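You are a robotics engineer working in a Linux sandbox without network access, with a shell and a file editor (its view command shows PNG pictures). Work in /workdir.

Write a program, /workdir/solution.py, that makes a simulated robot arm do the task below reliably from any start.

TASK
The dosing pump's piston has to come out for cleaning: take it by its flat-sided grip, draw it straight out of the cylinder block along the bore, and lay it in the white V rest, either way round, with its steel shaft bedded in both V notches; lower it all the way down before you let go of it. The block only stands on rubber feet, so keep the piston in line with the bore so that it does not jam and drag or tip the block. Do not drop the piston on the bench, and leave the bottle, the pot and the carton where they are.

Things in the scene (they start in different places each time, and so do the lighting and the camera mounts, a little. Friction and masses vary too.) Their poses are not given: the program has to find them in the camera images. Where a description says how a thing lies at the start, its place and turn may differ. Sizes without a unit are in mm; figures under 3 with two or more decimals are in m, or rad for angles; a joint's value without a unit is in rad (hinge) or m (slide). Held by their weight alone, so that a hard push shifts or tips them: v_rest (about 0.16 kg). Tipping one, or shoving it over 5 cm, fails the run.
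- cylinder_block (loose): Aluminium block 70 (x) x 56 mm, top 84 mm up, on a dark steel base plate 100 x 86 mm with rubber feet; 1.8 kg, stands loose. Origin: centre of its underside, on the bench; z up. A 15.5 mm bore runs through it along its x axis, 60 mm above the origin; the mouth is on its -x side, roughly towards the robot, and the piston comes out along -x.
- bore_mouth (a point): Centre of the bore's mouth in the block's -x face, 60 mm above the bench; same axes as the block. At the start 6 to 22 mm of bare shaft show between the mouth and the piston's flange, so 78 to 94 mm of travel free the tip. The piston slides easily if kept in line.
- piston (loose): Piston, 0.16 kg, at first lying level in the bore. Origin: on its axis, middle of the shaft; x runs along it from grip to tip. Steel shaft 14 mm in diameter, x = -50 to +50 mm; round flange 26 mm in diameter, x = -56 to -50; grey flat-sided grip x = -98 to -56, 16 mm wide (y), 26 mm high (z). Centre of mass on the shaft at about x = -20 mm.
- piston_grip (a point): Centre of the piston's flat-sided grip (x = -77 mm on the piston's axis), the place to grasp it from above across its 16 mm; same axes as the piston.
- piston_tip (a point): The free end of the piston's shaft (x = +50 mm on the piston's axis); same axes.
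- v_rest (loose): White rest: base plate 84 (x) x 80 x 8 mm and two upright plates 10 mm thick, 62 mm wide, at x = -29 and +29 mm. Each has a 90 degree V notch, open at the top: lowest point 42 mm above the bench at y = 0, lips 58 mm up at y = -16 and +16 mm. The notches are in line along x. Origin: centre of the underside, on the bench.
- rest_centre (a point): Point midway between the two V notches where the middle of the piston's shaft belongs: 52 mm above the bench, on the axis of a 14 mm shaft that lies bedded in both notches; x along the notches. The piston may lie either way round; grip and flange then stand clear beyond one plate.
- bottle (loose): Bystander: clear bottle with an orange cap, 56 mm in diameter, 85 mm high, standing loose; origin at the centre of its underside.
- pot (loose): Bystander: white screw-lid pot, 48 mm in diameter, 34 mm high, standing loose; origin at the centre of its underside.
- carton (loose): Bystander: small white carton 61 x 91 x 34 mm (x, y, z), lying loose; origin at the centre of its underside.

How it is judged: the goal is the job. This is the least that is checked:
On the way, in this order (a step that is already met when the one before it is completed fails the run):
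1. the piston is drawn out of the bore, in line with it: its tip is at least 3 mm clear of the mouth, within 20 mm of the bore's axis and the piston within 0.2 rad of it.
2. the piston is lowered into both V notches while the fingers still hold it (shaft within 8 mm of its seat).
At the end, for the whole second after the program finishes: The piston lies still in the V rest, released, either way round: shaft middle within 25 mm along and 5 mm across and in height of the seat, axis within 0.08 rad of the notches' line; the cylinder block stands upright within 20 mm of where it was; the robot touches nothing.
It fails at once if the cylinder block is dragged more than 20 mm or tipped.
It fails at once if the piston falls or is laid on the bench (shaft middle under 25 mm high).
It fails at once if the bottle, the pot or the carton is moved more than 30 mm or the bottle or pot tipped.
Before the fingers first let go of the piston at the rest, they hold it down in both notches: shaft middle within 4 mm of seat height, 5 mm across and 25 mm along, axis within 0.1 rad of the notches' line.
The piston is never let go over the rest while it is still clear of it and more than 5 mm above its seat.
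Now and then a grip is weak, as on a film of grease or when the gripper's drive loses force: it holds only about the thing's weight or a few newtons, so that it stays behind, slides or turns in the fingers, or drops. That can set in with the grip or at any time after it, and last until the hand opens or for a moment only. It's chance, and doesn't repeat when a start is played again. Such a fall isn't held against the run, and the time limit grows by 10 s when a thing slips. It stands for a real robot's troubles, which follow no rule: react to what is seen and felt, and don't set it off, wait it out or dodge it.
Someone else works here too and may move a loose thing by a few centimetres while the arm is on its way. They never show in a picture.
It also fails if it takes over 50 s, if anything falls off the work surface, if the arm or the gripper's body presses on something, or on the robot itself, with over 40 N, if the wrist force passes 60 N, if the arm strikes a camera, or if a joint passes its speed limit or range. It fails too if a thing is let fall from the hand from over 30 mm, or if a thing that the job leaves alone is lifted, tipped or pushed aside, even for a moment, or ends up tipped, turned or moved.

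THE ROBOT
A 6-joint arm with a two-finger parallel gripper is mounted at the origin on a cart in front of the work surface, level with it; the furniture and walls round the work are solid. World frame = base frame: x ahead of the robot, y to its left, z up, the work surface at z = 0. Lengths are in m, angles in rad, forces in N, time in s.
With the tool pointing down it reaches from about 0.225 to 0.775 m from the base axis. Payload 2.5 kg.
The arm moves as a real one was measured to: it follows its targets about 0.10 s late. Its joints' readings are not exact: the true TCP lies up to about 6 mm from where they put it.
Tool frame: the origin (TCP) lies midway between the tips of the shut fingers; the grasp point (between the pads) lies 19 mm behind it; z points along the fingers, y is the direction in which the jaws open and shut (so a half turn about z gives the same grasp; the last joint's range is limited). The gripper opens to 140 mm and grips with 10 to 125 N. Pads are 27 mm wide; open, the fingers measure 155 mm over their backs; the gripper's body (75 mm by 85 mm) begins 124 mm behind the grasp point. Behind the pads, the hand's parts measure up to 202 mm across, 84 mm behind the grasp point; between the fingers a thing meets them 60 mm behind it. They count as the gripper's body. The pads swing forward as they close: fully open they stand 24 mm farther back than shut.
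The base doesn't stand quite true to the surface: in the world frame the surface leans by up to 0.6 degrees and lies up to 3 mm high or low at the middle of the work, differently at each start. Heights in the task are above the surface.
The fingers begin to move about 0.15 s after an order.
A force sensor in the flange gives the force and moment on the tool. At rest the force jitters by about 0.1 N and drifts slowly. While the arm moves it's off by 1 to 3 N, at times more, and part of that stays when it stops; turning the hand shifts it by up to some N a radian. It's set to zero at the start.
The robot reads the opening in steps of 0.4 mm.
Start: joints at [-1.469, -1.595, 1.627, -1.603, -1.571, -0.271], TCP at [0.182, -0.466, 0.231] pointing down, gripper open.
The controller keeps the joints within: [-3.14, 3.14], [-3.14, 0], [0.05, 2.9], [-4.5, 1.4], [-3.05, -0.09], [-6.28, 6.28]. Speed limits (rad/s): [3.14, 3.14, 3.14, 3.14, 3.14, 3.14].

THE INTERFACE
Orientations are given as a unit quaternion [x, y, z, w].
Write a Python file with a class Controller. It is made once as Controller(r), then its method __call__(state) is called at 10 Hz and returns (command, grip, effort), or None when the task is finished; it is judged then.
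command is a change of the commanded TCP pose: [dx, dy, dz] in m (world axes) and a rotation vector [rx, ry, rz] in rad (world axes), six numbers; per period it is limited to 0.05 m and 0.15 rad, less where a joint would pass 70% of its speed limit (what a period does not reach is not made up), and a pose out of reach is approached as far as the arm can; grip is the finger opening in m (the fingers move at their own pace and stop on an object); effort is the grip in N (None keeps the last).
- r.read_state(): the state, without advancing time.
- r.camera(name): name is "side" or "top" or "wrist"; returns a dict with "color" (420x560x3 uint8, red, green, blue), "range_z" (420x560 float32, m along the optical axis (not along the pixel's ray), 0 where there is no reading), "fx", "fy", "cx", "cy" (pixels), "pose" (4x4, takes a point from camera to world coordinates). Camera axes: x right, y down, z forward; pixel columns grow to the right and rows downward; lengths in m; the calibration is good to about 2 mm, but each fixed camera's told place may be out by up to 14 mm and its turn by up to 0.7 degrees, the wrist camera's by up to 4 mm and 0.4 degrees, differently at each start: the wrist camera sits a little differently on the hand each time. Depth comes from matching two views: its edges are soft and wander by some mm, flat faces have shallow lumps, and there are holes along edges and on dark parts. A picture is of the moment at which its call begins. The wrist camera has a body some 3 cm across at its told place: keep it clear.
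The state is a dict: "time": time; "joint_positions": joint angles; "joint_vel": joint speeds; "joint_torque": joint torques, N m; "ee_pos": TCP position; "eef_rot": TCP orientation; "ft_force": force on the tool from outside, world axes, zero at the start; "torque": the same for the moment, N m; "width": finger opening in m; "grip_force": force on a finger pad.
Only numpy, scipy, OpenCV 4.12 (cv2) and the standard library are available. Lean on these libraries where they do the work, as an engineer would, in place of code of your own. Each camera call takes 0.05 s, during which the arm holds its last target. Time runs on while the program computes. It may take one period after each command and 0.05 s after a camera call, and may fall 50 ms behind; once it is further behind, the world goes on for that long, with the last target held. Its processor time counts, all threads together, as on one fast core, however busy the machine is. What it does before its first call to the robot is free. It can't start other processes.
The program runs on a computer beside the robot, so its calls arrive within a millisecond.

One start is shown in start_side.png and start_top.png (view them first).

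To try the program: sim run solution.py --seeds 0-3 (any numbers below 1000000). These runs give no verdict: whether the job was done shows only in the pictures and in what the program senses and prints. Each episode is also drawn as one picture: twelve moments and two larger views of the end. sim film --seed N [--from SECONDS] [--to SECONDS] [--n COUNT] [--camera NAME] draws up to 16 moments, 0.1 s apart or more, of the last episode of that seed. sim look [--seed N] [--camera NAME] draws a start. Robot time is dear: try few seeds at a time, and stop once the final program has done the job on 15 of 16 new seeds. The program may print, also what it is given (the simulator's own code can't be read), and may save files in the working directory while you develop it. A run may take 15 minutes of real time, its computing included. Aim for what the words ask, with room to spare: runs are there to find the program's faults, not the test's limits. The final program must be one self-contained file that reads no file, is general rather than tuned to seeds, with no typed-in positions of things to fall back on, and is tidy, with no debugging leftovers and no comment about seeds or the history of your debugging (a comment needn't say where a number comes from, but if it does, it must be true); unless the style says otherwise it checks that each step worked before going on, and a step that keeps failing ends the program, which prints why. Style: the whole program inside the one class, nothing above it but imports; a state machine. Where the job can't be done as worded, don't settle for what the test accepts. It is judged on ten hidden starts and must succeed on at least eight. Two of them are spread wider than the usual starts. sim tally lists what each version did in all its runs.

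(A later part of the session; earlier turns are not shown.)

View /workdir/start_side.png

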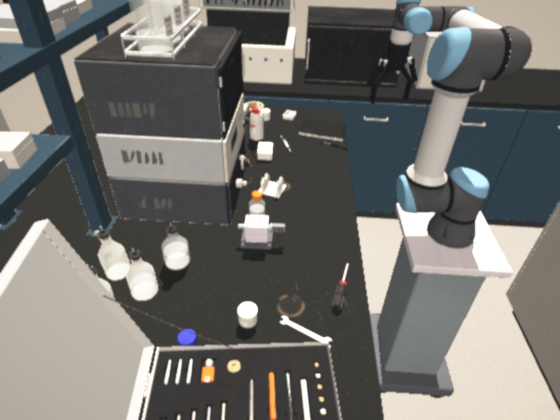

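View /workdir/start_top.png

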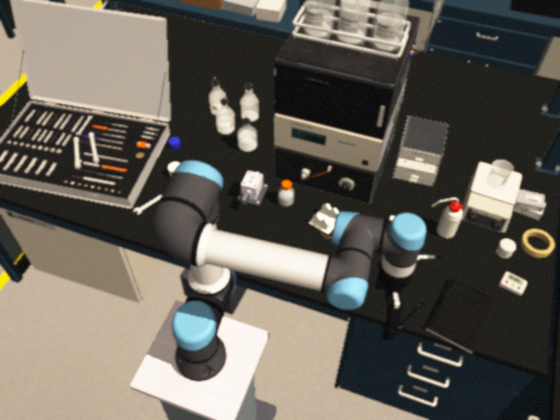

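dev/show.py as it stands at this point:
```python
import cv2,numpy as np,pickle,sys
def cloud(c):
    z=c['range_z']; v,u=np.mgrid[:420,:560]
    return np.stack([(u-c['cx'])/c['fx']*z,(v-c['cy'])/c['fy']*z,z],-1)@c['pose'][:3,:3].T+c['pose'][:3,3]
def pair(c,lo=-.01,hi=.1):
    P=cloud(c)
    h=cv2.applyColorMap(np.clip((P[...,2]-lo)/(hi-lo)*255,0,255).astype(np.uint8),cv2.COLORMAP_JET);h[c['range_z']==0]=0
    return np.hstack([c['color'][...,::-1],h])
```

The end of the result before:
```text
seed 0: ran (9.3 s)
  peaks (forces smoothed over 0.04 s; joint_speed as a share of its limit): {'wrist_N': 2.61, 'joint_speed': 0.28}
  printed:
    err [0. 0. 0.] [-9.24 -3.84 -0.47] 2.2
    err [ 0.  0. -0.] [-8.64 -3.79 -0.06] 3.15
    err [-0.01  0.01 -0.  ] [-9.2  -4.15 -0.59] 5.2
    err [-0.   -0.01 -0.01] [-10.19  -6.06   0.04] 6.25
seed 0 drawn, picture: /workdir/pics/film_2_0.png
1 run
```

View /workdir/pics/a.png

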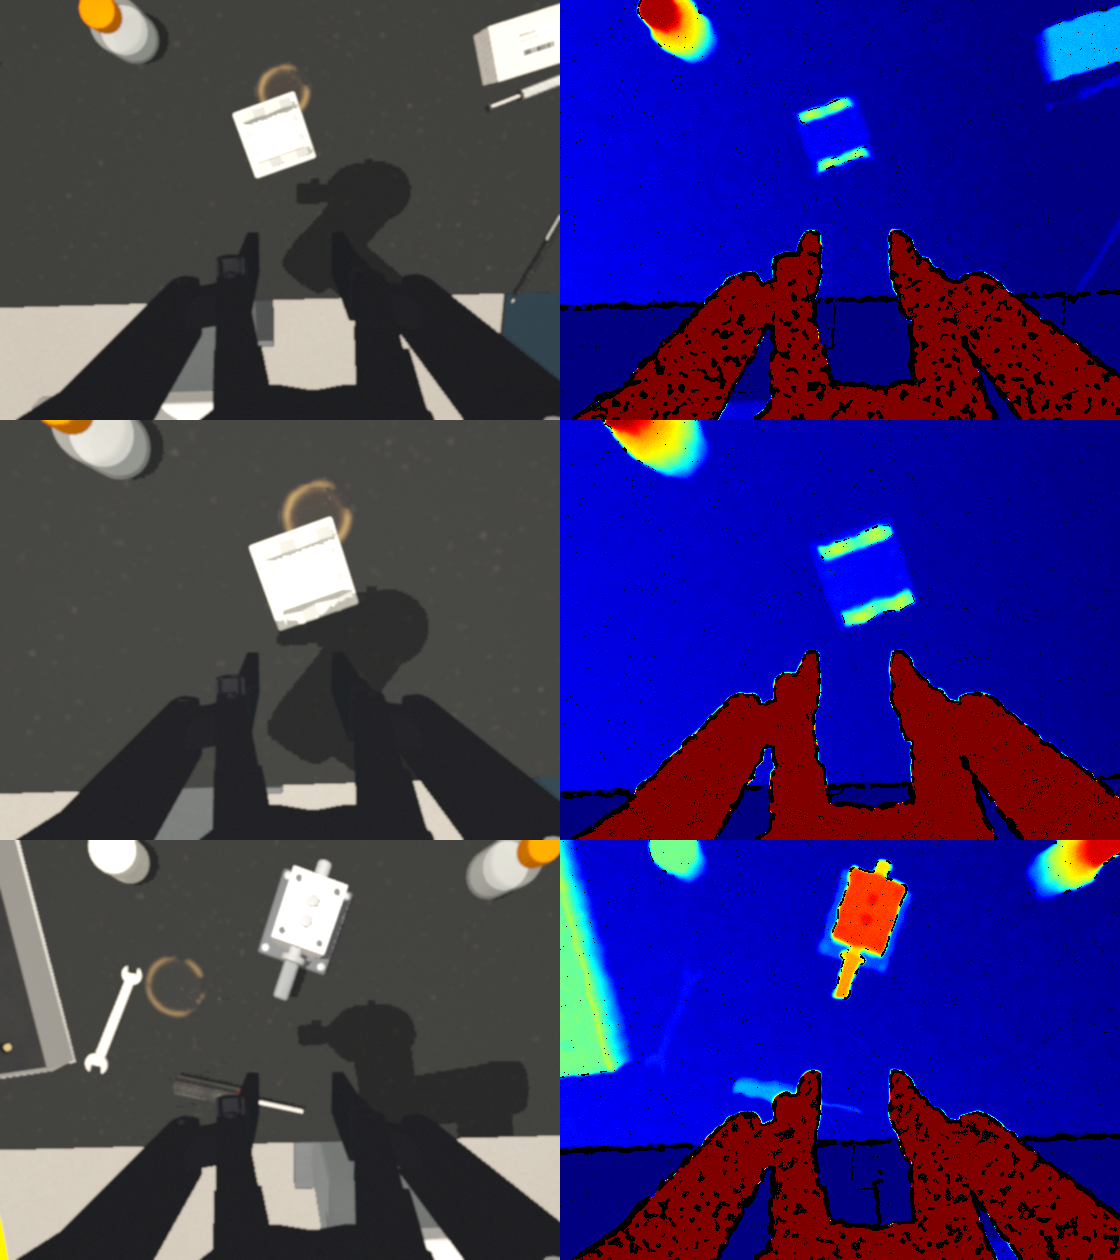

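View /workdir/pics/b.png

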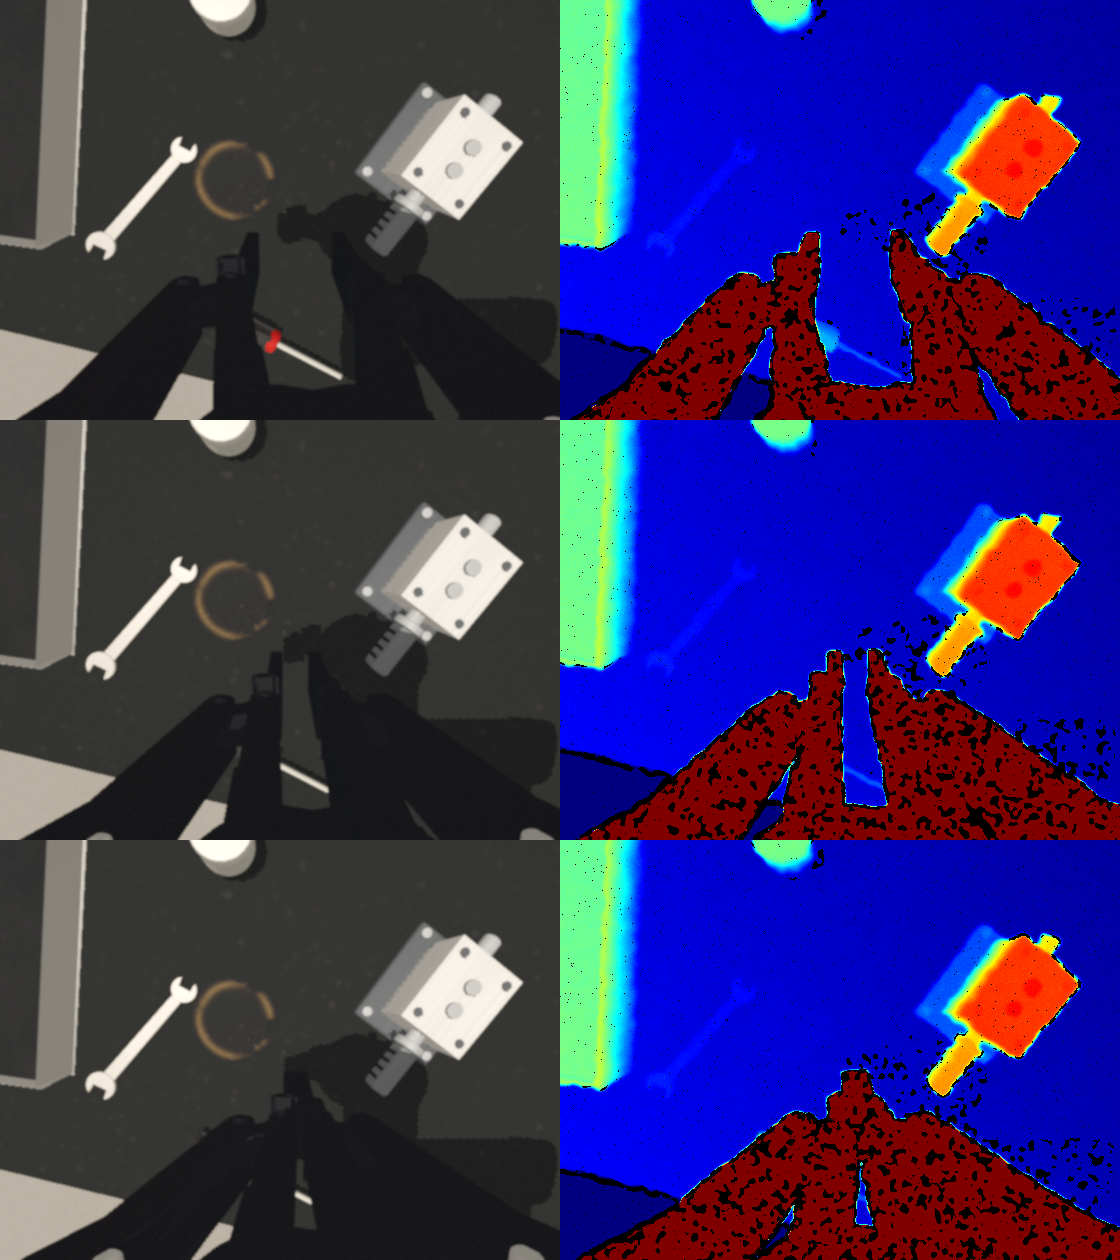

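```bash
cd /workdir; cat > dev/an1.py <<'E'
import sys;sys.path.insert(0,'dev')
from show import *
from scipy.spatial.transform import Rotation as R
np.set_printoptions(precision=4,suppress=True,linewidth=150)
sh,log=pickle.load(open('data/s0.pkl','rb'))
for s,c in sh:
    T=np.eye(4);T[:3,:3]=R.from_quat(s['eef_rot']).as_matrix();T[:3,3]=s['ee_pos']
    X=np.linalg.inv(T)@c['pose']; print(X[:3,3],R.from_matrix(X[:3,:3]).as_rotvec(),s['width'])
    P=cloud(c);m=(c['range_z']>0)&(abs(P[...,2])<.012)&(P[...,0]>.35);p=P[m]
    for i in range(4):
        A=np.c_[p[:,:2]-[.5,0],np.ones(len(p))];k=np.linalg.lstsq(A,p[:,2],rcond=None)[0];e=p[:,2]-A@k;p=p[abs(e)<2.5*e.std()]
    print('  plane',k,e.std())
    Q=(P-T[:3,3])@T[:3,:3]
    for z0,z1 in((-.01,.005),(-.025,-.01),(-.04,-.025),(-.06,-.04)):
        m=(c['range_z']>0)&(Q[...,2]>z0)&(Q[...,2]<z1)&(abs(Q[...,1])<.045)&(abs(Q[...,0])<.03)
        q=Q[m]
        if len(q)>10 and (q[:,1]>0).any(): print('   ',z0,len(q),[np.percentile(q[q[:,1]*g>0,1],[3,50,97])*1e3 for g in(-1,1)],np.percentile(q[:,0],[3,50,97])*1e3)
for s,c in log[:65]:
    print(round(s['time'],2),s['ee_pos'],s['ft_force'].round(2),s['torque'].round(3),round(s['width'],4))
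c=sh[4][1]
a=pair(c,.0,.2)
g=np.clip(a[200:320,230:360].astype(float)*4,0,255).astype(np.uint8)
o=np.hstack([cv2.resize(x,None,fx=5,fy=5,interpolation=cv2.INTER_NEAREST) for x in (g,a[200:320,790:920])])
a=pair(sh[1][1],0,.07)
o2=np.hstack([cv2.resize(x,None,fx=5,fy=5,interpolation=cv2.INTER_NEAREST) for x in (a[90:220,240:370],a[90:220,800:930])])
cv2.imwrite('pics/a.png',np.vstack([o,o2]))
E
python3 dev/an1.py
```

View /workdir/pics/a.png

View /workdir/pics/film_2_0.png

```text
[ 0.065 -0.004 -0.223] [-0.1553 -0.1557  1.5664] 0.044982
  plane [-0.0054  0.0193 -0.001 ] 0.0009033023880897234
    -0.01 123 [array([-30.7657, -23.2608, -21.4264]), array([24.3454, 25.7867, 35.7159])] [-23.8982   0.875   10.0544]
    -0.025 266 [array([-28.7142, -23.2274, -20.7519]), array([23.9584, 25.0108, 31.2216])] [-17.6199   7.4366  10.9445]
    -0.04 400 [array([-27.2543, -22.0522, -20.6182]), array([24.0708, 24.6835, 30.8216])] [-14.8988   7.2779  10.814 ]
    -0.06 615 [array([-42.1087, -21.3363, -20.6148]), array([23.7778, 24.5056, 34.7398])] [-17.0524   5.3524  10.9293]
[ 0.065 -0.004 -0.223] [-0.1554 -0.1557  1.5664] 0.044982
  plane [-0.006   0.0192 -0.0006] 0.0007571890038443009
    -0.01 117 [array([-32.7306, -23.806 , -22.0825]), array([24.2161, 25.9204, 37.5967])] [-23.9076   4.3368   9.9574]
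    -0.025 302 [array([-36.7838, -22.2826, -21.385 ]), array([23.5453, 24.9793, 32.9186])] [-17.1024   5.842   10.7945]
    -0.04 442 [array([-28.7549, -21.8599, -21.0114]), array([23.4585, 24.6268, 32.0489])] [-14.4784   7.2418  11.0533]
    -0.06 779 [array([-39.8127, -21.6317, -20.5141]), array([23.803 , 24.517 , 39.4431])] [-17.4452   5.572   11.2681]
[ 0.065  -0.0039 -0.223 ] [-0.1554 -0.1557  1.5664] 0.044982
  plane [-0.0106  0.0136 -0.0058] 0.0009280212083441892
    -0.01 110 [array([-32.0193, -24.0109, -22.4957]), array([24.8072, 25.8954, 38.2239])] [-23.925    4.9145   9.9613]
    -0.025 257 [array([-30.6591, -23.1545, -21.2939]), array([23.872 , 24.6088, 36.7032])] [-18.2278   5.906   10.8184]
    -0.04 380 [array([-40.2311, -22.0602, -20.9277]), array([23.5272, 24.6429, 34.9852])] [-16.7271   7.7082  10.9401]
    -0.06 672 [array([-39.452 , -21.4664, -20.5833]), array([23.864, 24.598, 38.313])] [-16.1952   5.3422  11.2963]
[ 0.065 -0.004 -0.223] [-0.1553 -0.1557  1.5663] 0.044982
  plane [-0.0124  0.0118 -0.0048] 0.0007753936189069078
    -0.01 111 [array([-32.9845, -23.7175, -22.1519]), array([23.8912, 25.7474, 38.3226])] [-25.8999   2.2858   9.4656]
    -0.025 257 [array([-28.4525, -23.3198, -21.4465]), array([23.0172, 24.8093, 39.0122])] [-19.1565   5.4826  10.2934]
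    -0.04 345 [array([-28.8969, -22.5024, -21.0623]), array([22.9516, 24.5247, 35.2508])] [-14.67     4.6641  10.7442]
    -0.06 686 [array([-41.4088, -21.2111, -20.7647]), array([23.6182, 24.5702, 32.2972])] [-17.9005   5.1808  11.5059]
[ 0.065  -0.004  -0.2229] [-0.1554 -0.1557  1.5664] 0.015876
  plane [-0.0124  0.0118 -0.0048] 0.0007727546066974457
    -0.01 94 [array([-40.3821, -10.0506,  -6.7035]), array([10.2136, 12.3555, 30.7256])] [-16.8152   6.7716  10.9915]
    -0.025 177 [array([-27.1258,  -9.8792,  -7.408 ]), array([ 9.6292, 12.1738, 36.6285])] [-21.9119   8.7046  10.7813]
    -0.04 229 [array([-41.0633, -11.3026,  -6.76  ]), array([ 9.3135, 12.2454, 28.6179])] [-18.7277   7.1474  10.8392]
    -0.06 478 [array([-41.9866, -11.184 ,  -6.9849]), array([ 9.4282, 11.6201, 33.0408])] [-18.1576   8.4637  12.0096]
[ 0.065  -0.0039 -0.223 ] [-0.1553 -0.1557  1.5664] 0.0
  plane [-0.0122  0.0118 -0.0048] 0.0007700665969996948
    -0.01 48 [array([-29.562 ,  -1.8481,  -0.3067]), array([ 0.3805,  6.188 , 18.9437])] [-10.8054   9.4051  11.227 ]
    -0.025 116 [array([-36.8656,  -1.6993,  -0.0638]), array([ 0.1087,  5.3491, 14.321 ])] [-4.0118 10.3684 11.6784]
    -0.04 211 [array([-19.2709,  -2.9372,  -0.2458]), array([ 0.2755,  4.6849, 23.5185])] [-7.9107 10.6917 11.7096]
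    -0.06 343 [array([-39.5295,  -4.0013,  -0.2327]), array([ 0.6068,  6.6317, 34.5056])] [-15.5161  10.4269  13.5089]
0.0 [ 0.1821 -0.4657  0.2312] [0. 0. 0.] [-0.    -0.001  0.001] 0.1399
0.1 [ 0.1826 -0.4652  0.2312] [-0.46 -0.37  0.1 ] [-0.03   0.034 -0.006] 0.1399
0.2 [ 0.1854 -0.4626  0.2314] [-1.64 -0.07 -0.72] [-0.071  0.084  0.009] 0.13
0.3 [ 0.1919 -0.4567  0.2318] [-1.73 -0.67  0.05] [-0.087  0.096  0.009] 0.1051
0.4 [ 0.2021 -0.4474  0.2325] [-2.28 -0.56  0.31] [-0.082  0.085 -0.02 ] 0.0801
0.5 [ 0.2159 -0.4349  0.2335] [-2.04 -0.48  0.16] [-0.068  0.102  0.   ] 0.0552
0.6 [ 0.2327 -0.4196  0.2347] [-3.46 -0.67 -0.03] [-0.044  0.117  0.004] 0.045
0.7 [ 0.252  -0.402   0.2361] [-4.28 -0.53 -0.07] [-0.039  0.133  0.018] 0.045
0.8 [ 0.2733 -0.3826  0.2376] [-4.67 -0.22 -0.82] [-0.037  0.143  0.013] 0.045
0.9 [ 0.2958 -0.362   0.2392] [-5.42 -1.35 -0.38] [-0.032  0.171  0.02 ] 0.045
1.0 [ 0.3189 -0.3408  0.2408] [-5.42 -0.67 -0.92] [-0.04   0.194  0.034] 0.045
1.1 [ 0.342  -0.3197  0.2425] [-6.13 -1.22 -0.47] [-0.041  0.218  0.03 ] 0.045
1.2 [ 0.3643 -0.2992  0.244 ] [-5.88 -0.61 -0.59] [-0.046  0.229  0.056] 0.045
1.3 [ 0.385  -0.2801  0.2455] [-8.71 -2.19 -0.35] [-0.039  0.255  0.045] 0.045
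1.4 [ 0.4037 -0.2628  0.2468] [-7.91 -1.02 -0.59] [-0.057  0.244  0.058] 0.045
1.5 [ 0.4197 -0.248   0.2479] [-8.05 -1.84 -0.16] [-0.045  0.253  0.061] 0.045
1.6 [ 0.4326 -0.2361  0.2488] [-8.46 -2.27 -0.07] [-0.09   0.261  0.074] 0.045
1.7 [ 0.442  -0.2274  0.2494] [-8.84 -3.56 -0.2 ] [-0.094  0.274  0.079] 0.045
1.8 [ 0.4476 -0.2222  0.2499] [-8.97 -3.56 -0.24] [-0.086  0.273  0.074] 0.045
1.9 [ 0.4497 -0.2203  0.25  ] [-8.75 -3.71 -0.25] [-0.108  0.297  0.077] 0.045
2.0 [ 0.45 -0.22  0.25] [-9.06 -4.04 -0.19] [-0.138  0.317  0.079] 0.045
2.1 [ 0.45 -0.22  0.25] [-9.1  -3.92 -0.37] [-0.143  0.313  0.077] 0.045
2.2 [ 0.45 -0.22  0.25] [-9.24 -3.84 -0.47] [-0.121  0.332  0.066] 0.045
2.35 [ 0.4507 -0.2195  0.2473] [-9.1  -4.43  1.07] [-0.183  0.344  0.07 ] 0.045
2.45 [ 0.4536 -0.2162  0.2328] [-9.44 -3.66  2.21] [-0.222  0.365  0.062] 0.045
2.55 [ 0.4586 -0.209   0.2034] [-9.15 -4.26  1.29] [-0.179  0.322  0.074] 0.045
2.65 [ 0.4639 -0.2002  0.169 ] [-8.59 -3.81 -0.35] [-0.13   0.32   0.064] 0.045
2.75 [ 0.4676 -0.1931  0.1426] [-8.46 -2.63 -2.49] [-0.056  0.304  0.073] 0.045
2.85 [ 0.4693 -0.1902  0.1316] [-8.85 -4.07 -0.95] [-0.081  0.298  0.061] 0.045
2.95 [ 0.4699 -0.1899  0.1301] [-8.77 -3.72  0.23] [-0.114  0.318  0.059] 0.045
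3.05 [ 0.47 -0.19  0.13] [-8.72 -3.8   0.24] [-0.135  0.325  0.068] 0.045
3.15 [ 0.47 -0.19  0.13] [-8.64 -3.79 -0.06] [-0.134  0.314  0.078] 0.045
3.3 [ 0.4699 -0.189   0.1303] [-8.88 -4.35 -0.23] [-0.192  0.323  0.067] 0.045
3.4 [ 0.4696 -0.1839  0.1318] [-9.4  -5.18 -0.11] [-0.237  0.331  0.072] 0.045
3.5 [ 0.4691 -0.1721  0.1354] [-8.37 -4.52 -1.09] [-0.27   0.306  0.068] 0.045
3.6 [ 0.4682 -0.1535  0.1411] [-9.57 -4.98 -1.64] [-0.265  0.318  0.06 ] 0.045
3.7 [ 0.4671 -0.1287  0.1488] [-8.8  -5.34 -0.1 ] [-0.227  0.315  0.068] 0.045
3.8 [ 0.4658 -0.0989  0.158 ] [-8.32 -5.18  0.25] [-0.223  0.312  0.059] 0.045
3.9 [ 0.4642 -0.0651  0.1684] [-8.54 -5.16 -1.58] [-0.195  0.294  0.063] 0.045
4.0 [ 0.4624 -0.0285  0.1797] [-9.83 -3.63 -0.69] [-0.154  0.301  0.069] 0.045
4.1 [0.4606 0.0092 0.1913] [-8.4 -5.1 -0.2] [-0.163  0.308  0.073] 0.045
4.2 [0.4586 0.0468 0.203 ] [-7.94 -5.05  0.81] [-0.143  0.312  0.075] 0.045
4.3 [0.4567 0.0829 0.214 ] [-8.48 -4.37  0.29] [-0.113  0.318  0.055] 0.045
4.4 [0.4549 0.1159 0.2242] [-9.83 -3.38 -0.03] [-0.105  0.32   0.074] 0.045
4.5 [0.4533 0.1447 0.2331] [-8.87 -3.71 -0.65] [-0.082  0.33   0.066] 0.045
4.6 [0.4519 0.1681 0.2403] [-8.41 -3.1  -0.03] [-0.075  0.336  0.062] 0.045
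4.7 [0.4509 0.1853 0.2456] [-9.25 -4.09  0.39] [-0.06   0.345  0.084] 0.045
4.8 [0.4503 0.1955 0.2487] [-9.24 -3.52 -0.36] [-0.054  0.354  0.084] 0.045
4.9 [0.45   0.1994 0.2498] [-8.83 -3.77 -0.19] [-0.085  0.362  0.051] 0.045
5.0 [0.45 0.2  0.25] [-9.1  -4.07 -0.37] [-0.145  0.335  0.07 ] 0.045
5.1 [0.45 0.2  0.25] [-9.03 -4.2  -0.49] [-0.162  0.337  0.064] 0.045
5.2 [0.45 0.2  0.25] [-9.2  -4.15 -0.59] [-0.151  0.323  0.078] 0.045
5.35 [0.4511 0.2014 0.2481] [-9.22 -4.42  1.55] [-0.225  0.377  0.075] 0.045
5.45 [0.4559 0.2084 0.2379] [-10.24  -5.14   2.34] [-0.287  0.401  0.07 ] 0.045
5.55 [0.4653 0.2231 0.216 ] [-9.82 -4.65  3.04] [-0.253  0.387  0.07 ] 0.045
5.65 [0.4772 0.2422 0.1871] [-10.56  -5.33   1.3 ] [-0.204  0.35   0.083] 0.045
5.75 [0.4883 0.2607 0.1589] [-9.27 -6.11  0.04] [-0.131  0.313  0.091] 0.045
5.85 [0.4958 0.2736 0.1389] [-9.34 -5.54 -1.7 ] [-0.097  0.289  0.108] 0.045
5.95 [0.499  0.279  0.1309] [-9.09 -5.83 -0.66] [-0.149  0.327  0.092] 0.045
6.05 [0.4998 0.2799 0.1299] [-10.22  -6.15   0.19] [-0.212  0.363  0.096] 0.045
6.15 [0.5  0.28 0.13] [-10.02  -6.13  -0.05] [-0.242  0.381  0.098] 0.045
6.25 [0.5  0.28 0.13] [-10.19  -6.06   0.04] [-0.217  0.363  0.089] 0.045
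6.4 [0.5  0.28 0.13] [-10.18  -6.2   -0.07] [-0.221  0.377  0.1  ] 0.045
6.5 [0.5  0.28 0.13] [-10.02  -5.92  -0.04] [-0.217  0.364  0.105] 0.0352
6.6 [0.5  0.28 0.13] [-10.07  -6.16   0.04] [-0.226  0.367  0.104] 0.0163
```

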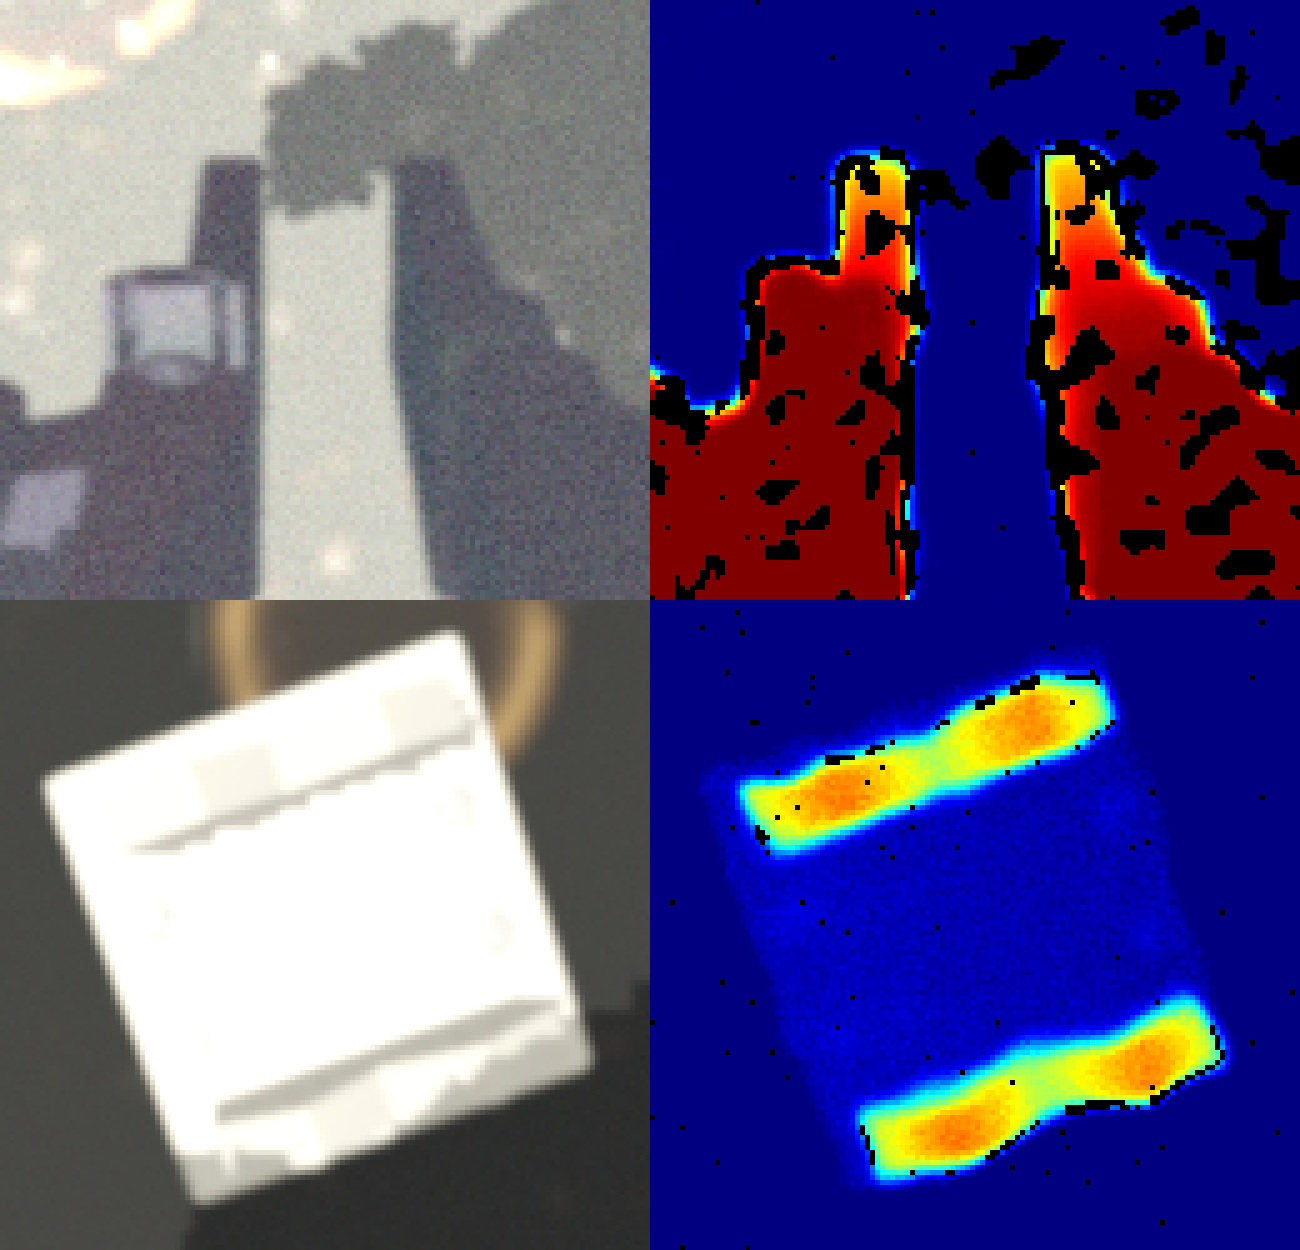

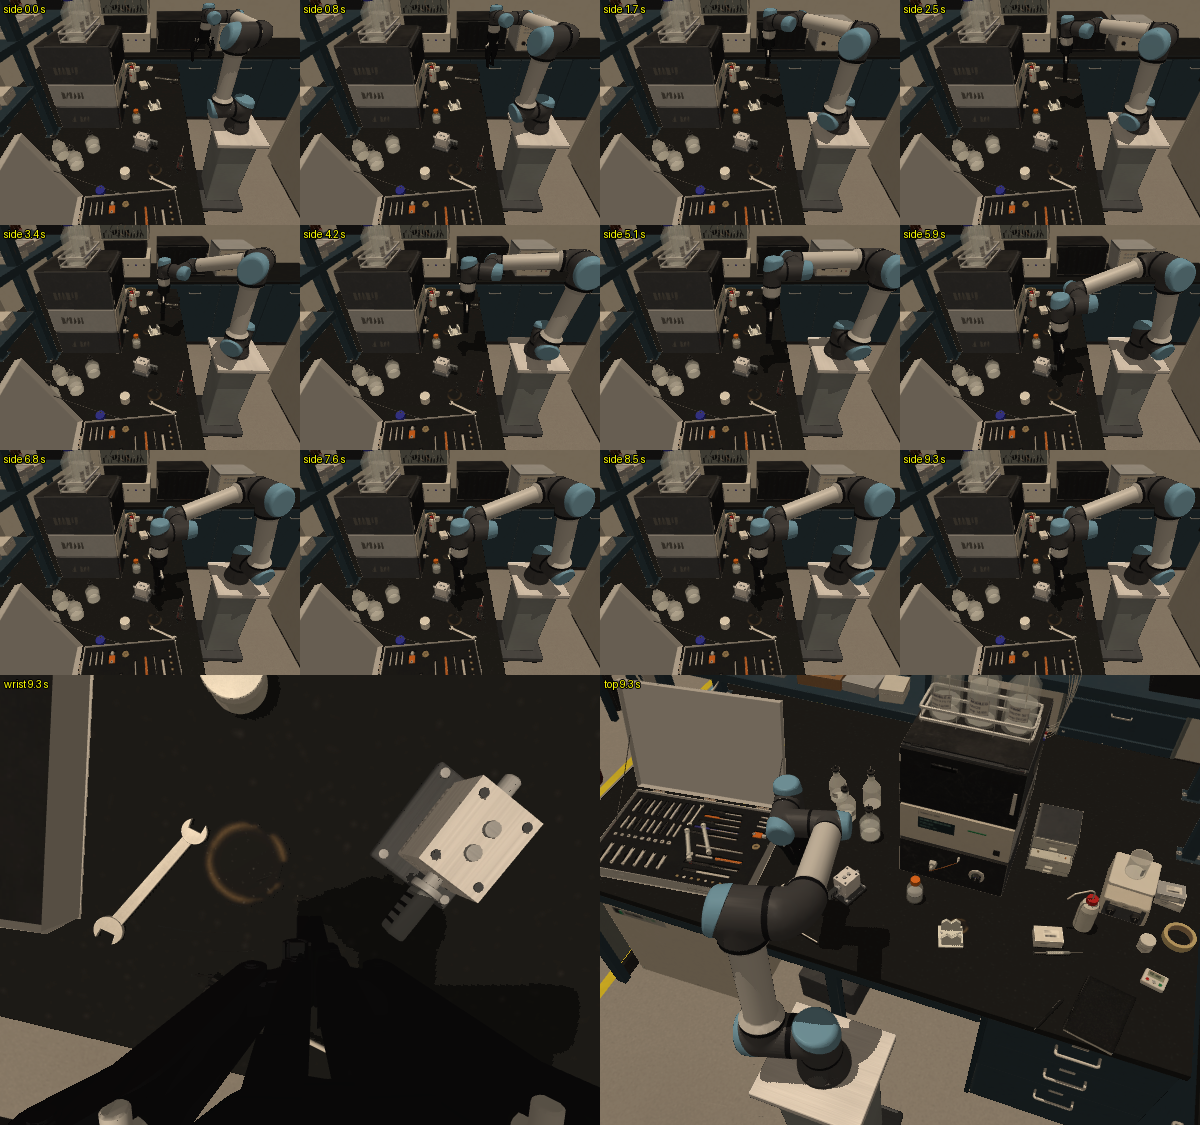

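```bash
cd /workdir; cat > dev/v1.py <<'E'
from types import SimpleNamespace
import cv2
import numpy as np
from scipy import ndimage, optimize
from scipy.spatial.transform import Rotation


class Controller:
    OPEN = 0.040
    DOWN = np.diag([1.0, -1.0, -1.0])

    def __init__(self, r):
        self.r = r
        self.width, self.effort = self.OPEN, 70.0
        self.eye_shift = np.zeros(3)
        self.machine = self.run()

    def __call__(self, state):
        self.state = state
        step = next(self.machine, None)
        return None if step is None else (step, self.width, self.effort)

    def step(self, pos, rot):
        c = np.r_[pos - self.pos, Rotation.from_matrix(rot @ self.rot.T).as_rotvec()]
        self.pos, self.rot = np.array(pos), rot
        return c

    def wait(self, n):
        for _ in range(n):
            yield np.zeros(6)

    def move(self, pos, rot, speed=0.4, settle=3):
        p0, r0 = self.pos, self.rot
        turn = Rotation.from_matrix(rot @ r0.T).as_rotvec()
        n = int(np.ceil(15.7 * max(np.linalg.norm(pos - p0) / speed, np.linalg.norm(turn) / 1.2, 0.15)))
        for s in (1 - np.cos(np.arange(1, n + 1) * np.pi / n)) / 2:
            yield self.step(p0 + s * (pos - p0), Rotation.from_rotvec(s * turn).as_matrix() @ r0)
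        yield from self.wait(settle)

    def look(self):
        st = self.r.read_state()
        cam = self.r.camera("wrist")
        hand = np.eye(4)
        hand[:3, :3], hand[:3, 3] = Rotation.from_quat(st["eef_rot"]).as_matrix(), st["ee_pos"]
        return self.view(cam, hand, st["width"])

    def view(self, cam, hand, width):
        pose = np.array(cam["pose"])
        pose[:3, 3] += hand[:3, :3] @ self.eye_shift
        z = cam["range_z"]
        rows, cols = np.nonzero(z)
        d = z[rows, cols]
        pts = np.c_[(cols - cam["cx"]) / cam["fx"] * d, (rows - cam["cy"]) / cam["fy"] * d, d] @ pose[:3, :3].T + pose[:3, 3]
        gray = cv2.cvtColor(cam["color"], cv2.COLOR_RGB2GRAY).astype(np.float32)
        v = SimpleNamespace(cam=cam, pose=pose, hand=hand, width=width, pts=pts, gray=gray, shade=gray[rows, cols], rows=rows, cols=cols)
        low = pts[::23]
        low = low[np.abs(low[:, 2]) < 0.025]
        plane = np.array([0, 0, np.median(low[:, 2]) if len(low) else 0])
        A = np.c_[low[:, :2], np.ones(len(low))]
        for tol in (0.008, 0.004, 0.002, 0.002):
            m = np.abs(A @ plane - low[:, 2]) < tol
            if m.sum() > 100:
                plane = np.linalg.lstsq(A[m], low[m, 2], rcond=None)[0]
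        v.plane = plane
        v.height = pts[:, 2] - pts[:, :2] @ plane[:2] - plane[2]
        return v

    @staticmethod
    def project(v, p):
        q = (p - v.pose[:3, 3]) @ v.pose[:3, :3]
        return q[..., :2] / q[..., 2:] * [v.cam["fx"], v.cam["fy"]] + [v.cam["cx"], v.cam["cy"]]

    @staticmethod
    def standing(plane, x, y, yaw):
        up = np.r_[-plane[:2], 1.0]
        ahead = np.array([np.cos(yaw), np.sin(yaw), plane[:2] @ [np.cos(yaw), np.sin(yaw)]])
        f = np.eye(4)
        f[:3, 0], f[:3, 2] = ahead / np.linalg.norm(ahead), up / np.linalg.norm(up)
        f[:3, 1] = np.cross(f[:3, 2], f[:3, 0])
        f[:3, 3] = x, y, plane @ [x, y, 1]
        return f

    @staticmethod
    def at(f, p):
        return np.asarray(p) @ f[:3, :3].T + f[:3, 3]

    def fit_edges(self, v, frame_of, guess, edges, reaches=(7, 3), contrast=6.0):
        """edges: (from, to, direction towards the darker side)"""
        s = np.linspace(0, 1, 16)[:, None]
        model = np.vstack([np.array(a) + s * np.subtract(b, a) for a, b, _ in edges])
        along = np.repeat([np.subtract(b, a) for a, b, _ in edges], len(s), 0)
        dark = np.repeat([d for _, _, d in edges], len(s), 0)
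        x = np.array(guess, float)
        for reach in reaches:
            f = frame_of(x)
            px = self.project(v, self.at(f, model))
            t = self.project(v, self.at(f, model + 0.01 * along)) - px
            n = t[:, ::-1] * [1, -1] / np.linalg.norm(t, axis=1, keepdims=True)
            n *= np.sign(((self.project(v, self.at(f, model + 0.001 * dark)) - px) * n).sum(1))[:, None]
            off = np.arange(-reach - 1, reach + 1.1, 0.25)
            probe = (px[:, None] + off[:, None] * n[:, None]).astype(np.float32)
            prof = cv2.remap(v.gray, probe[..., 0], probe[..., 1], cv2.INTER_LINEAR, borderMode=cv2.BORDER_REPLICATE)
            fall = -4 * ndimage.gaussian_filter1d(prof, 3, axis=1, order=1, mode="nearest")
            k = fall.argmax(1)
            good = (fall.max(1) > contrast) & (np.abs(off[k]) <= reach)
            if good.sum() < 12:
                return x, 0.0
            seen = (px + off[k][:, None] * n)[good]
            res = lambda x: ((self.project(v, self.at(frame_of(x), model[good])) - seen) * n[good]).sum(1)
            fit = optimize.least_squares(res, x, loss="cauchy", f_scale=0.7, x_scale=0.001, max_nfev=15)
            x = fit.x
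        self.dbg = (seen, fit.fun, good)
        return x, (np.abs(fit.fun) < 1.2).sum() / len(model)

    @staticmethod
    def outline(hx, hy, z):
        a, b = 0.85 * hx, 0.85 * hy
        return [e for g in (-1, 1) for e in (((-a, g * hy, z), (a, g * hy, z), (0, g, 0)), ((g * hx, -b, z), (g * hx, b, z), (g, 0, 0)))]

    def calibrate(self, v):
        w, z = v.width / 2, -0.024 * (v.width / 0.14) ** 1.5
        edges = [e for g in (-1, 1) for e in (((0.011, g * w, z), (-0.011, g * w, z), (0, g, 0)),
                                              ((0.0135, g * (w + 0.0015), z), (0.0135, g * (w + 0.006), z), (-1, 0, 0)))]
        def frame_of(x):
            f = v.hand.copy()
            f[:3, 3] = self.at(v.hand, [x[0], x[1], 0])
            return f
        return self.fit_edges(v, frame_of, [0, 0], edges, (12, 5, 3), 2.5)

    def find_block(self, v):
        top = np.zeros(v.gray.shape, np.uint8)
        m = np.abs(v.height - 0.086) < 0.008
        top[v.rows[m], v.cols[m]] = 1
        top = cv2.morphologyEx(cv2.morphologyEx(top, cv2.MORPH_CLOSE, np.ones((3, 3))), cv2.MORPH_OPEN, np.ones((5, 5)))
        n, lab = cv2.connectedComponents(top)
        lab, p = lab[v.rows[m], v.cols[m]], v.pts[m]
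        for i in range(1, n):
            q = p[lab == i]
            if len(q) < 500:
                continue
            c, (a, b), ang = cv2.minAreaRect(q[:, :2].astype(np.float32))
            yaw = np.radians(ang) + (np.pi / 2 if b > a else 0)
            if abs(max(a, b) - 0.070) > 0.010 or abs(min(a, b) - 0.056) > 0.010:
                continue
            if np.dot(c, [np.cos(yaw), np.sin(yaw)]) < 0:
                yaw -= np.pi
            c = np.array(c) + 0.084 * v.plane[:2]
            x, q = self.fit_edges(v, lambda x: self.standing(v.plane, *x), [*c, yaw], self.outline(0.035, 0.028, 0.084))
            print("block", np.round([*c, yaw, a, b], 4), x.round(4), q)
            return self.standing(v.plane, *x)

    def find_rest(self, v):
        cell = 0.003
        plates = v.pts[(v.height > 0.028) & (v.height < 0.062), :2]
        base = v.pts[(v.height > 0.004) & (v.height < 0.015) & (v.shade > 1.5 * np.median(v.shade[np.abs(v.height) < 0.003])), :2]
        if min(len(plates), len(base)) < 50:
            return None
        lo = base.min(0) - 0.06
        size = ((base.max(0) + 0.06 - lo) / cell).astype(int)
        maps = [(np.histogram2d(*p.T, bins=size, range=np.c_[lo, lo + size * cell])[0] > 0).astype(np.float32) for p in (plates, base)]
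        gx, gy = np.mgrid[-16:17, -16:17] * cell
        best = (0,)
        for yaw in np.arange(-np.pi / 2, np.pi / 2, np.pi / 30):
            x, y = gx * np.cos(yaw) + gy * np.sin(yaw), gy * np.cos(yaw) - gx * np.sin(yaw)
            parts = [(0, (abs(x - 0.029) < 0.006) & (abs(y) < 0.031)), (0, (abs(x + 0.029) < 0.006) & (abs(y) < 0.031)), (1, (abs(x) < 0.02) & (abs(y) < 0.04))]
            score = np.prod([cv2.filter2D(maps[i], -1, (k / k.sum()).astype(np.float32), borderType=cv2.BORDER_CONSTANT) for i, k in parts], 0)
            ij = np.unravel_index(score.argmax(), score.shape)
            best = max(best, (score[ij], *(lo + (np.array(ij) + 0.5) * cell), yaw))
        print("rest", np.round(best, 4))
        if best[0] < 0.1:
            return None
        x, q = self.fit_edges(v, lambda x: self.standing(v.plane, *x), best[1:], self.outline(0.042, 0.040, 0.008), (9, 5, 3))
        print("   ", x.round(4), q)
        return self.standing(v.plane, *x)

    def grip_x(self, v, block):
        q = (v.pts - block[:3, 3]) @ block[:3, :3]
        q = q[(abs(q[:, 1]) < 0.005) & (abs(q[:, 2] - 0.071) < 0.008) & (q[:, 0] < -0.04) & (q[:, 0] > -0.2)]
        return np.percentile(q[:, 0], 1) + 0.021

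    def run(self):
        self.pos, self.rot = self.state["ee_pos"].copy(), Rotation.from_quat(self.state["eef_rot"]).as_matrix()
        yield from self.wait(8)
        x, q = self.calibrate(self.look()); print("cal", x, q)
        self.eye_shift = -np.r_[x, 0]
        yield from self.move(np.array([0.46, -0.22, 0.27]), self.DOWN, 0.45)
        v = self.look(); rest = self.find_rest(v); print("cal", self.calibrate(v))
        yield from self.move(np.array([0.48, 0.2, 0.27]), self.DOWN, 0.45)
        v = self.look(); block = self.find_block(v); gx = self.grip_x(v, block); print("gx", gx)
        yield from self.move(self.at(block, [gx, 0, 0.10]), block[:3, :3] @ self.DOWN)
        v = self.look(); block = self.find_block(v); gx = self.grip_x(v, block); print("gx", gx)
        yield from self.move(self.at(block, [gx, 0, 0.043]), block[:3, :3] @ self.DOWN, 0.15)
        v = self.look(); block = self.find_block(v); print("gx", self.grip_x(v, block))
        yield from self.move(self.at(block, [gx, 0, 0.043]), block[:3, :3] @ self.DOWN, 0.15, 2)
        self.width = 0.0
        yield from self.wait(8)
        v = self.look(); self.find_block(v)
        travel = gx + 0.127 + 0.035
        for d in (travel - 0.03, travel + 0.015):
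            yield from self.move(self.at(block, [gx - d, 0, 0.0437]), self.rot, 0.06)
            v = self.look(); self.find_block(v)
        yield from self.move(self.pos + [0, 0, 0.06], self.rot, 0.2)
        self.look()
        yield from self.move(self.at(rest, [-0.074, 0, 0.10]), rest[:3, :3] @ self.DOWN, 0.3)
        rest = self.find_rest(self.look())
        yield from self.move(self.at(rest, [-0.074, 0, 0.06]), rest[:3, :3] @ self.DOWN, 0.15)
        rest = self.find_rest(self.look())
        yield from self.move(self.at(rest, [-0.074, 0, 0.040]), rest[:3, :3] @ self.DOWN, 0.1)
        self.look()
        f0 = self.state["ft_force"]
        for i in range(20):
            yield self.step(self.pos - [0, 0, 0.0006], self.rot)
            if self.state["ft_force"][2] - f0[2] > 3.5:
                break
        print("touch", i, self.state["time"])
        yield from self.wait(4)
        self.find_rest(self.look())
        self.width = self.OPEN
        yield from self.wait(6)
        self.look()
        yield from self.move(self.pos + [0, 0, 0.08], self.rot, 0.2)
        self.find_rest(self.look())
E
cat > dev/mk.py <<'E'
"""usage: mk.py src [extra]  -> dev/logged.py : the program plus recording of what it senses"""
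import sys
src=open(sys.argv[1]).read()
extra=open(sys.argv[2]).read() if len(sys.argv)>2 else ''
open('/workdir/dev/logged.py','w').write(src+'''

import pickle as _p, time as _t, os as _o
_Base=Controller
class _R:
    def __init__(s,r): s.r=r; s.shots=[]
    def read_state(s): return s.r.read_state()
    def camera(s,n):
        st=s.r.read_state(); c=s.r.camera(n); s.shots.append((st,c,n)); return c
class Controller(_Base):
    def __init__(s,r):
        s._r=_R(r); s._log=[]; _Base.__init__(s,s._r)
    def __call__(s,st):
        try: out=_Base.__call__(s,st)
        except Exception:
            import traceback; traceback.print_exc(); print(traceback.format_exc()); out=None
        s._log.append((st,out,getattr(s,'pos',None),getattr(s,'phase',None)))
        if out is None or (st['time']>49.3 and not hasattr(s,'_sv')):
            s._sv=1
            f='/workdir/data/r%d_%d.pkl'%(_t.time()%100000,_o.getpid())
            _p.dump((s._r.shots,s._log),open(f,'wb')); print('saved',f)
        return out
'''+extra)
E
python3 dev/mk.py dev/v1.py; sim run dev/logged.py --seeds 1-2
```

```text
seed 1: ran (22.49 s, 2.24 s of it while the program computed)
  peaks (forces smoothed over 0.04 s; joint_speed as a share of its limit): {'wrist_N': 7.64, 'joint_speed': 0.34}
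  printed:
    cal [-0.00210796 -0.00213669] 1.0
    rest [ 0.9426  0.5644 -0.0932  0.2094]
        [ 0.5637 -0.0964  0.2809] 0.75
    cal (array([5.28218442e-04, 5.00556877e-05]), np.float64(0.828125))
    block [0.5717 0.2714 0.8135 0.0709 0.0567] [0.5717 0.2709 0.7892] 0.96875
    gx -0.07770483026053761
    block [0.5724 0.2694 0.7801 0.0712 0.0558] [0.5724 0.269  0.7853] 0.984375
    gx -0.07669666001143612
    block [0.5723 0.2687 0.7841 0.0714 0.0567] [0.5727 0.2686 0.7842] 0.96875
    gx -0.07800662799742329
    block [0.5723 0.2691 0.7785 0.0719 0.0564] [0.5726 0.2686 0.7842] 0.96875
    rest [ 0.3564  0.5648 -0.0965  0.3142]
        [ 0.5651 -0.0978  0.2743] 0.875
    rest [ 0.4885  0.5648 -0.0974  0.3142]
        [ 0.5651 -0.098   0.2735] 0.875
    touch 7 18.6667
    rest [ 0.7767  0.5669 -0.0978  0.3142]
        [ 0.5652 -0.0981  0.2733] 0.8125
    rest [ 0.7413  0.5648 -0.0991  0.3142]
        [ 0.5651 -0.0978  0.2724] 0.875
    saved /workdir/data/r22593_1179.pkl
seed 2: ran (23.33 s, 2.38 s of it while the program computed)
  peaks (forces smoothed over 0.04 s; joint_speed as a share of its limit): {'wrist_N': 7.16, 'joint_speed': 0.38}; upsets: ['v_rest was moved 19 mm at 15.3 s']
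  printed:
    cal [-0.00308691  0.00149632] 1.0
    rest [ 0.9223  0.5969 -0.1916  0.1047]
        [ 0.5962 -0.1921  0.0799] 0.828125
    cal (array([ 4.92580997e-04, -7.63371348e-05]), np.float64(1.0))
    block [ 0.5585  0.031  -0.782   0.058   0.0738] [ 0.5586  0.0299 -0.7819] 0.84375
    gx -0.07272321409639257
    block [ 0.5577  0.0306 -0.7768  0.0563  0.0706] [ 0.5579  0.0307 -0.7686] 0.65625
    gx -0.07374456553837236
    block [ 0.5576  0.0308 -0.7714  0.0574  0.0718] [ 0.5576  0.0306 -0.7733] 0.75
    gx -0.07455436400940894
    block [ 0.5577  0.0305 -0.7731  0.0567  0.0724] [ 0.5573  0.0304 -0.7709] 0.625
    rest [ 0.3582  0.6129 -0.2035  0.1047]
        [ 0.6125 -0.2021  0.0797] 0.8125
    rest [ 0.4464  0.6119 -0.2025  0.1047]
        [ 0.6122 -0.2025  0.0772] 0.890625
    touch 7 19.1417
    rest [ 0.7636  0.6108 -0.2027  0.1047]
        [ 0.6122 -0.2026  0.0779] 0.828125
    rest [ 0.7583  0.6137 -0.2018  0.1047]
        [ 0.6124 -0.2025  0.0751] 0.90625
    saved /workdir/data/r22590_1178.pkl
seed 1 drawn, picture: /workdir/pics/film_4_1.png
seed 2 drawn, picture: /workdir/pics/film_4_2.png
2 run
```

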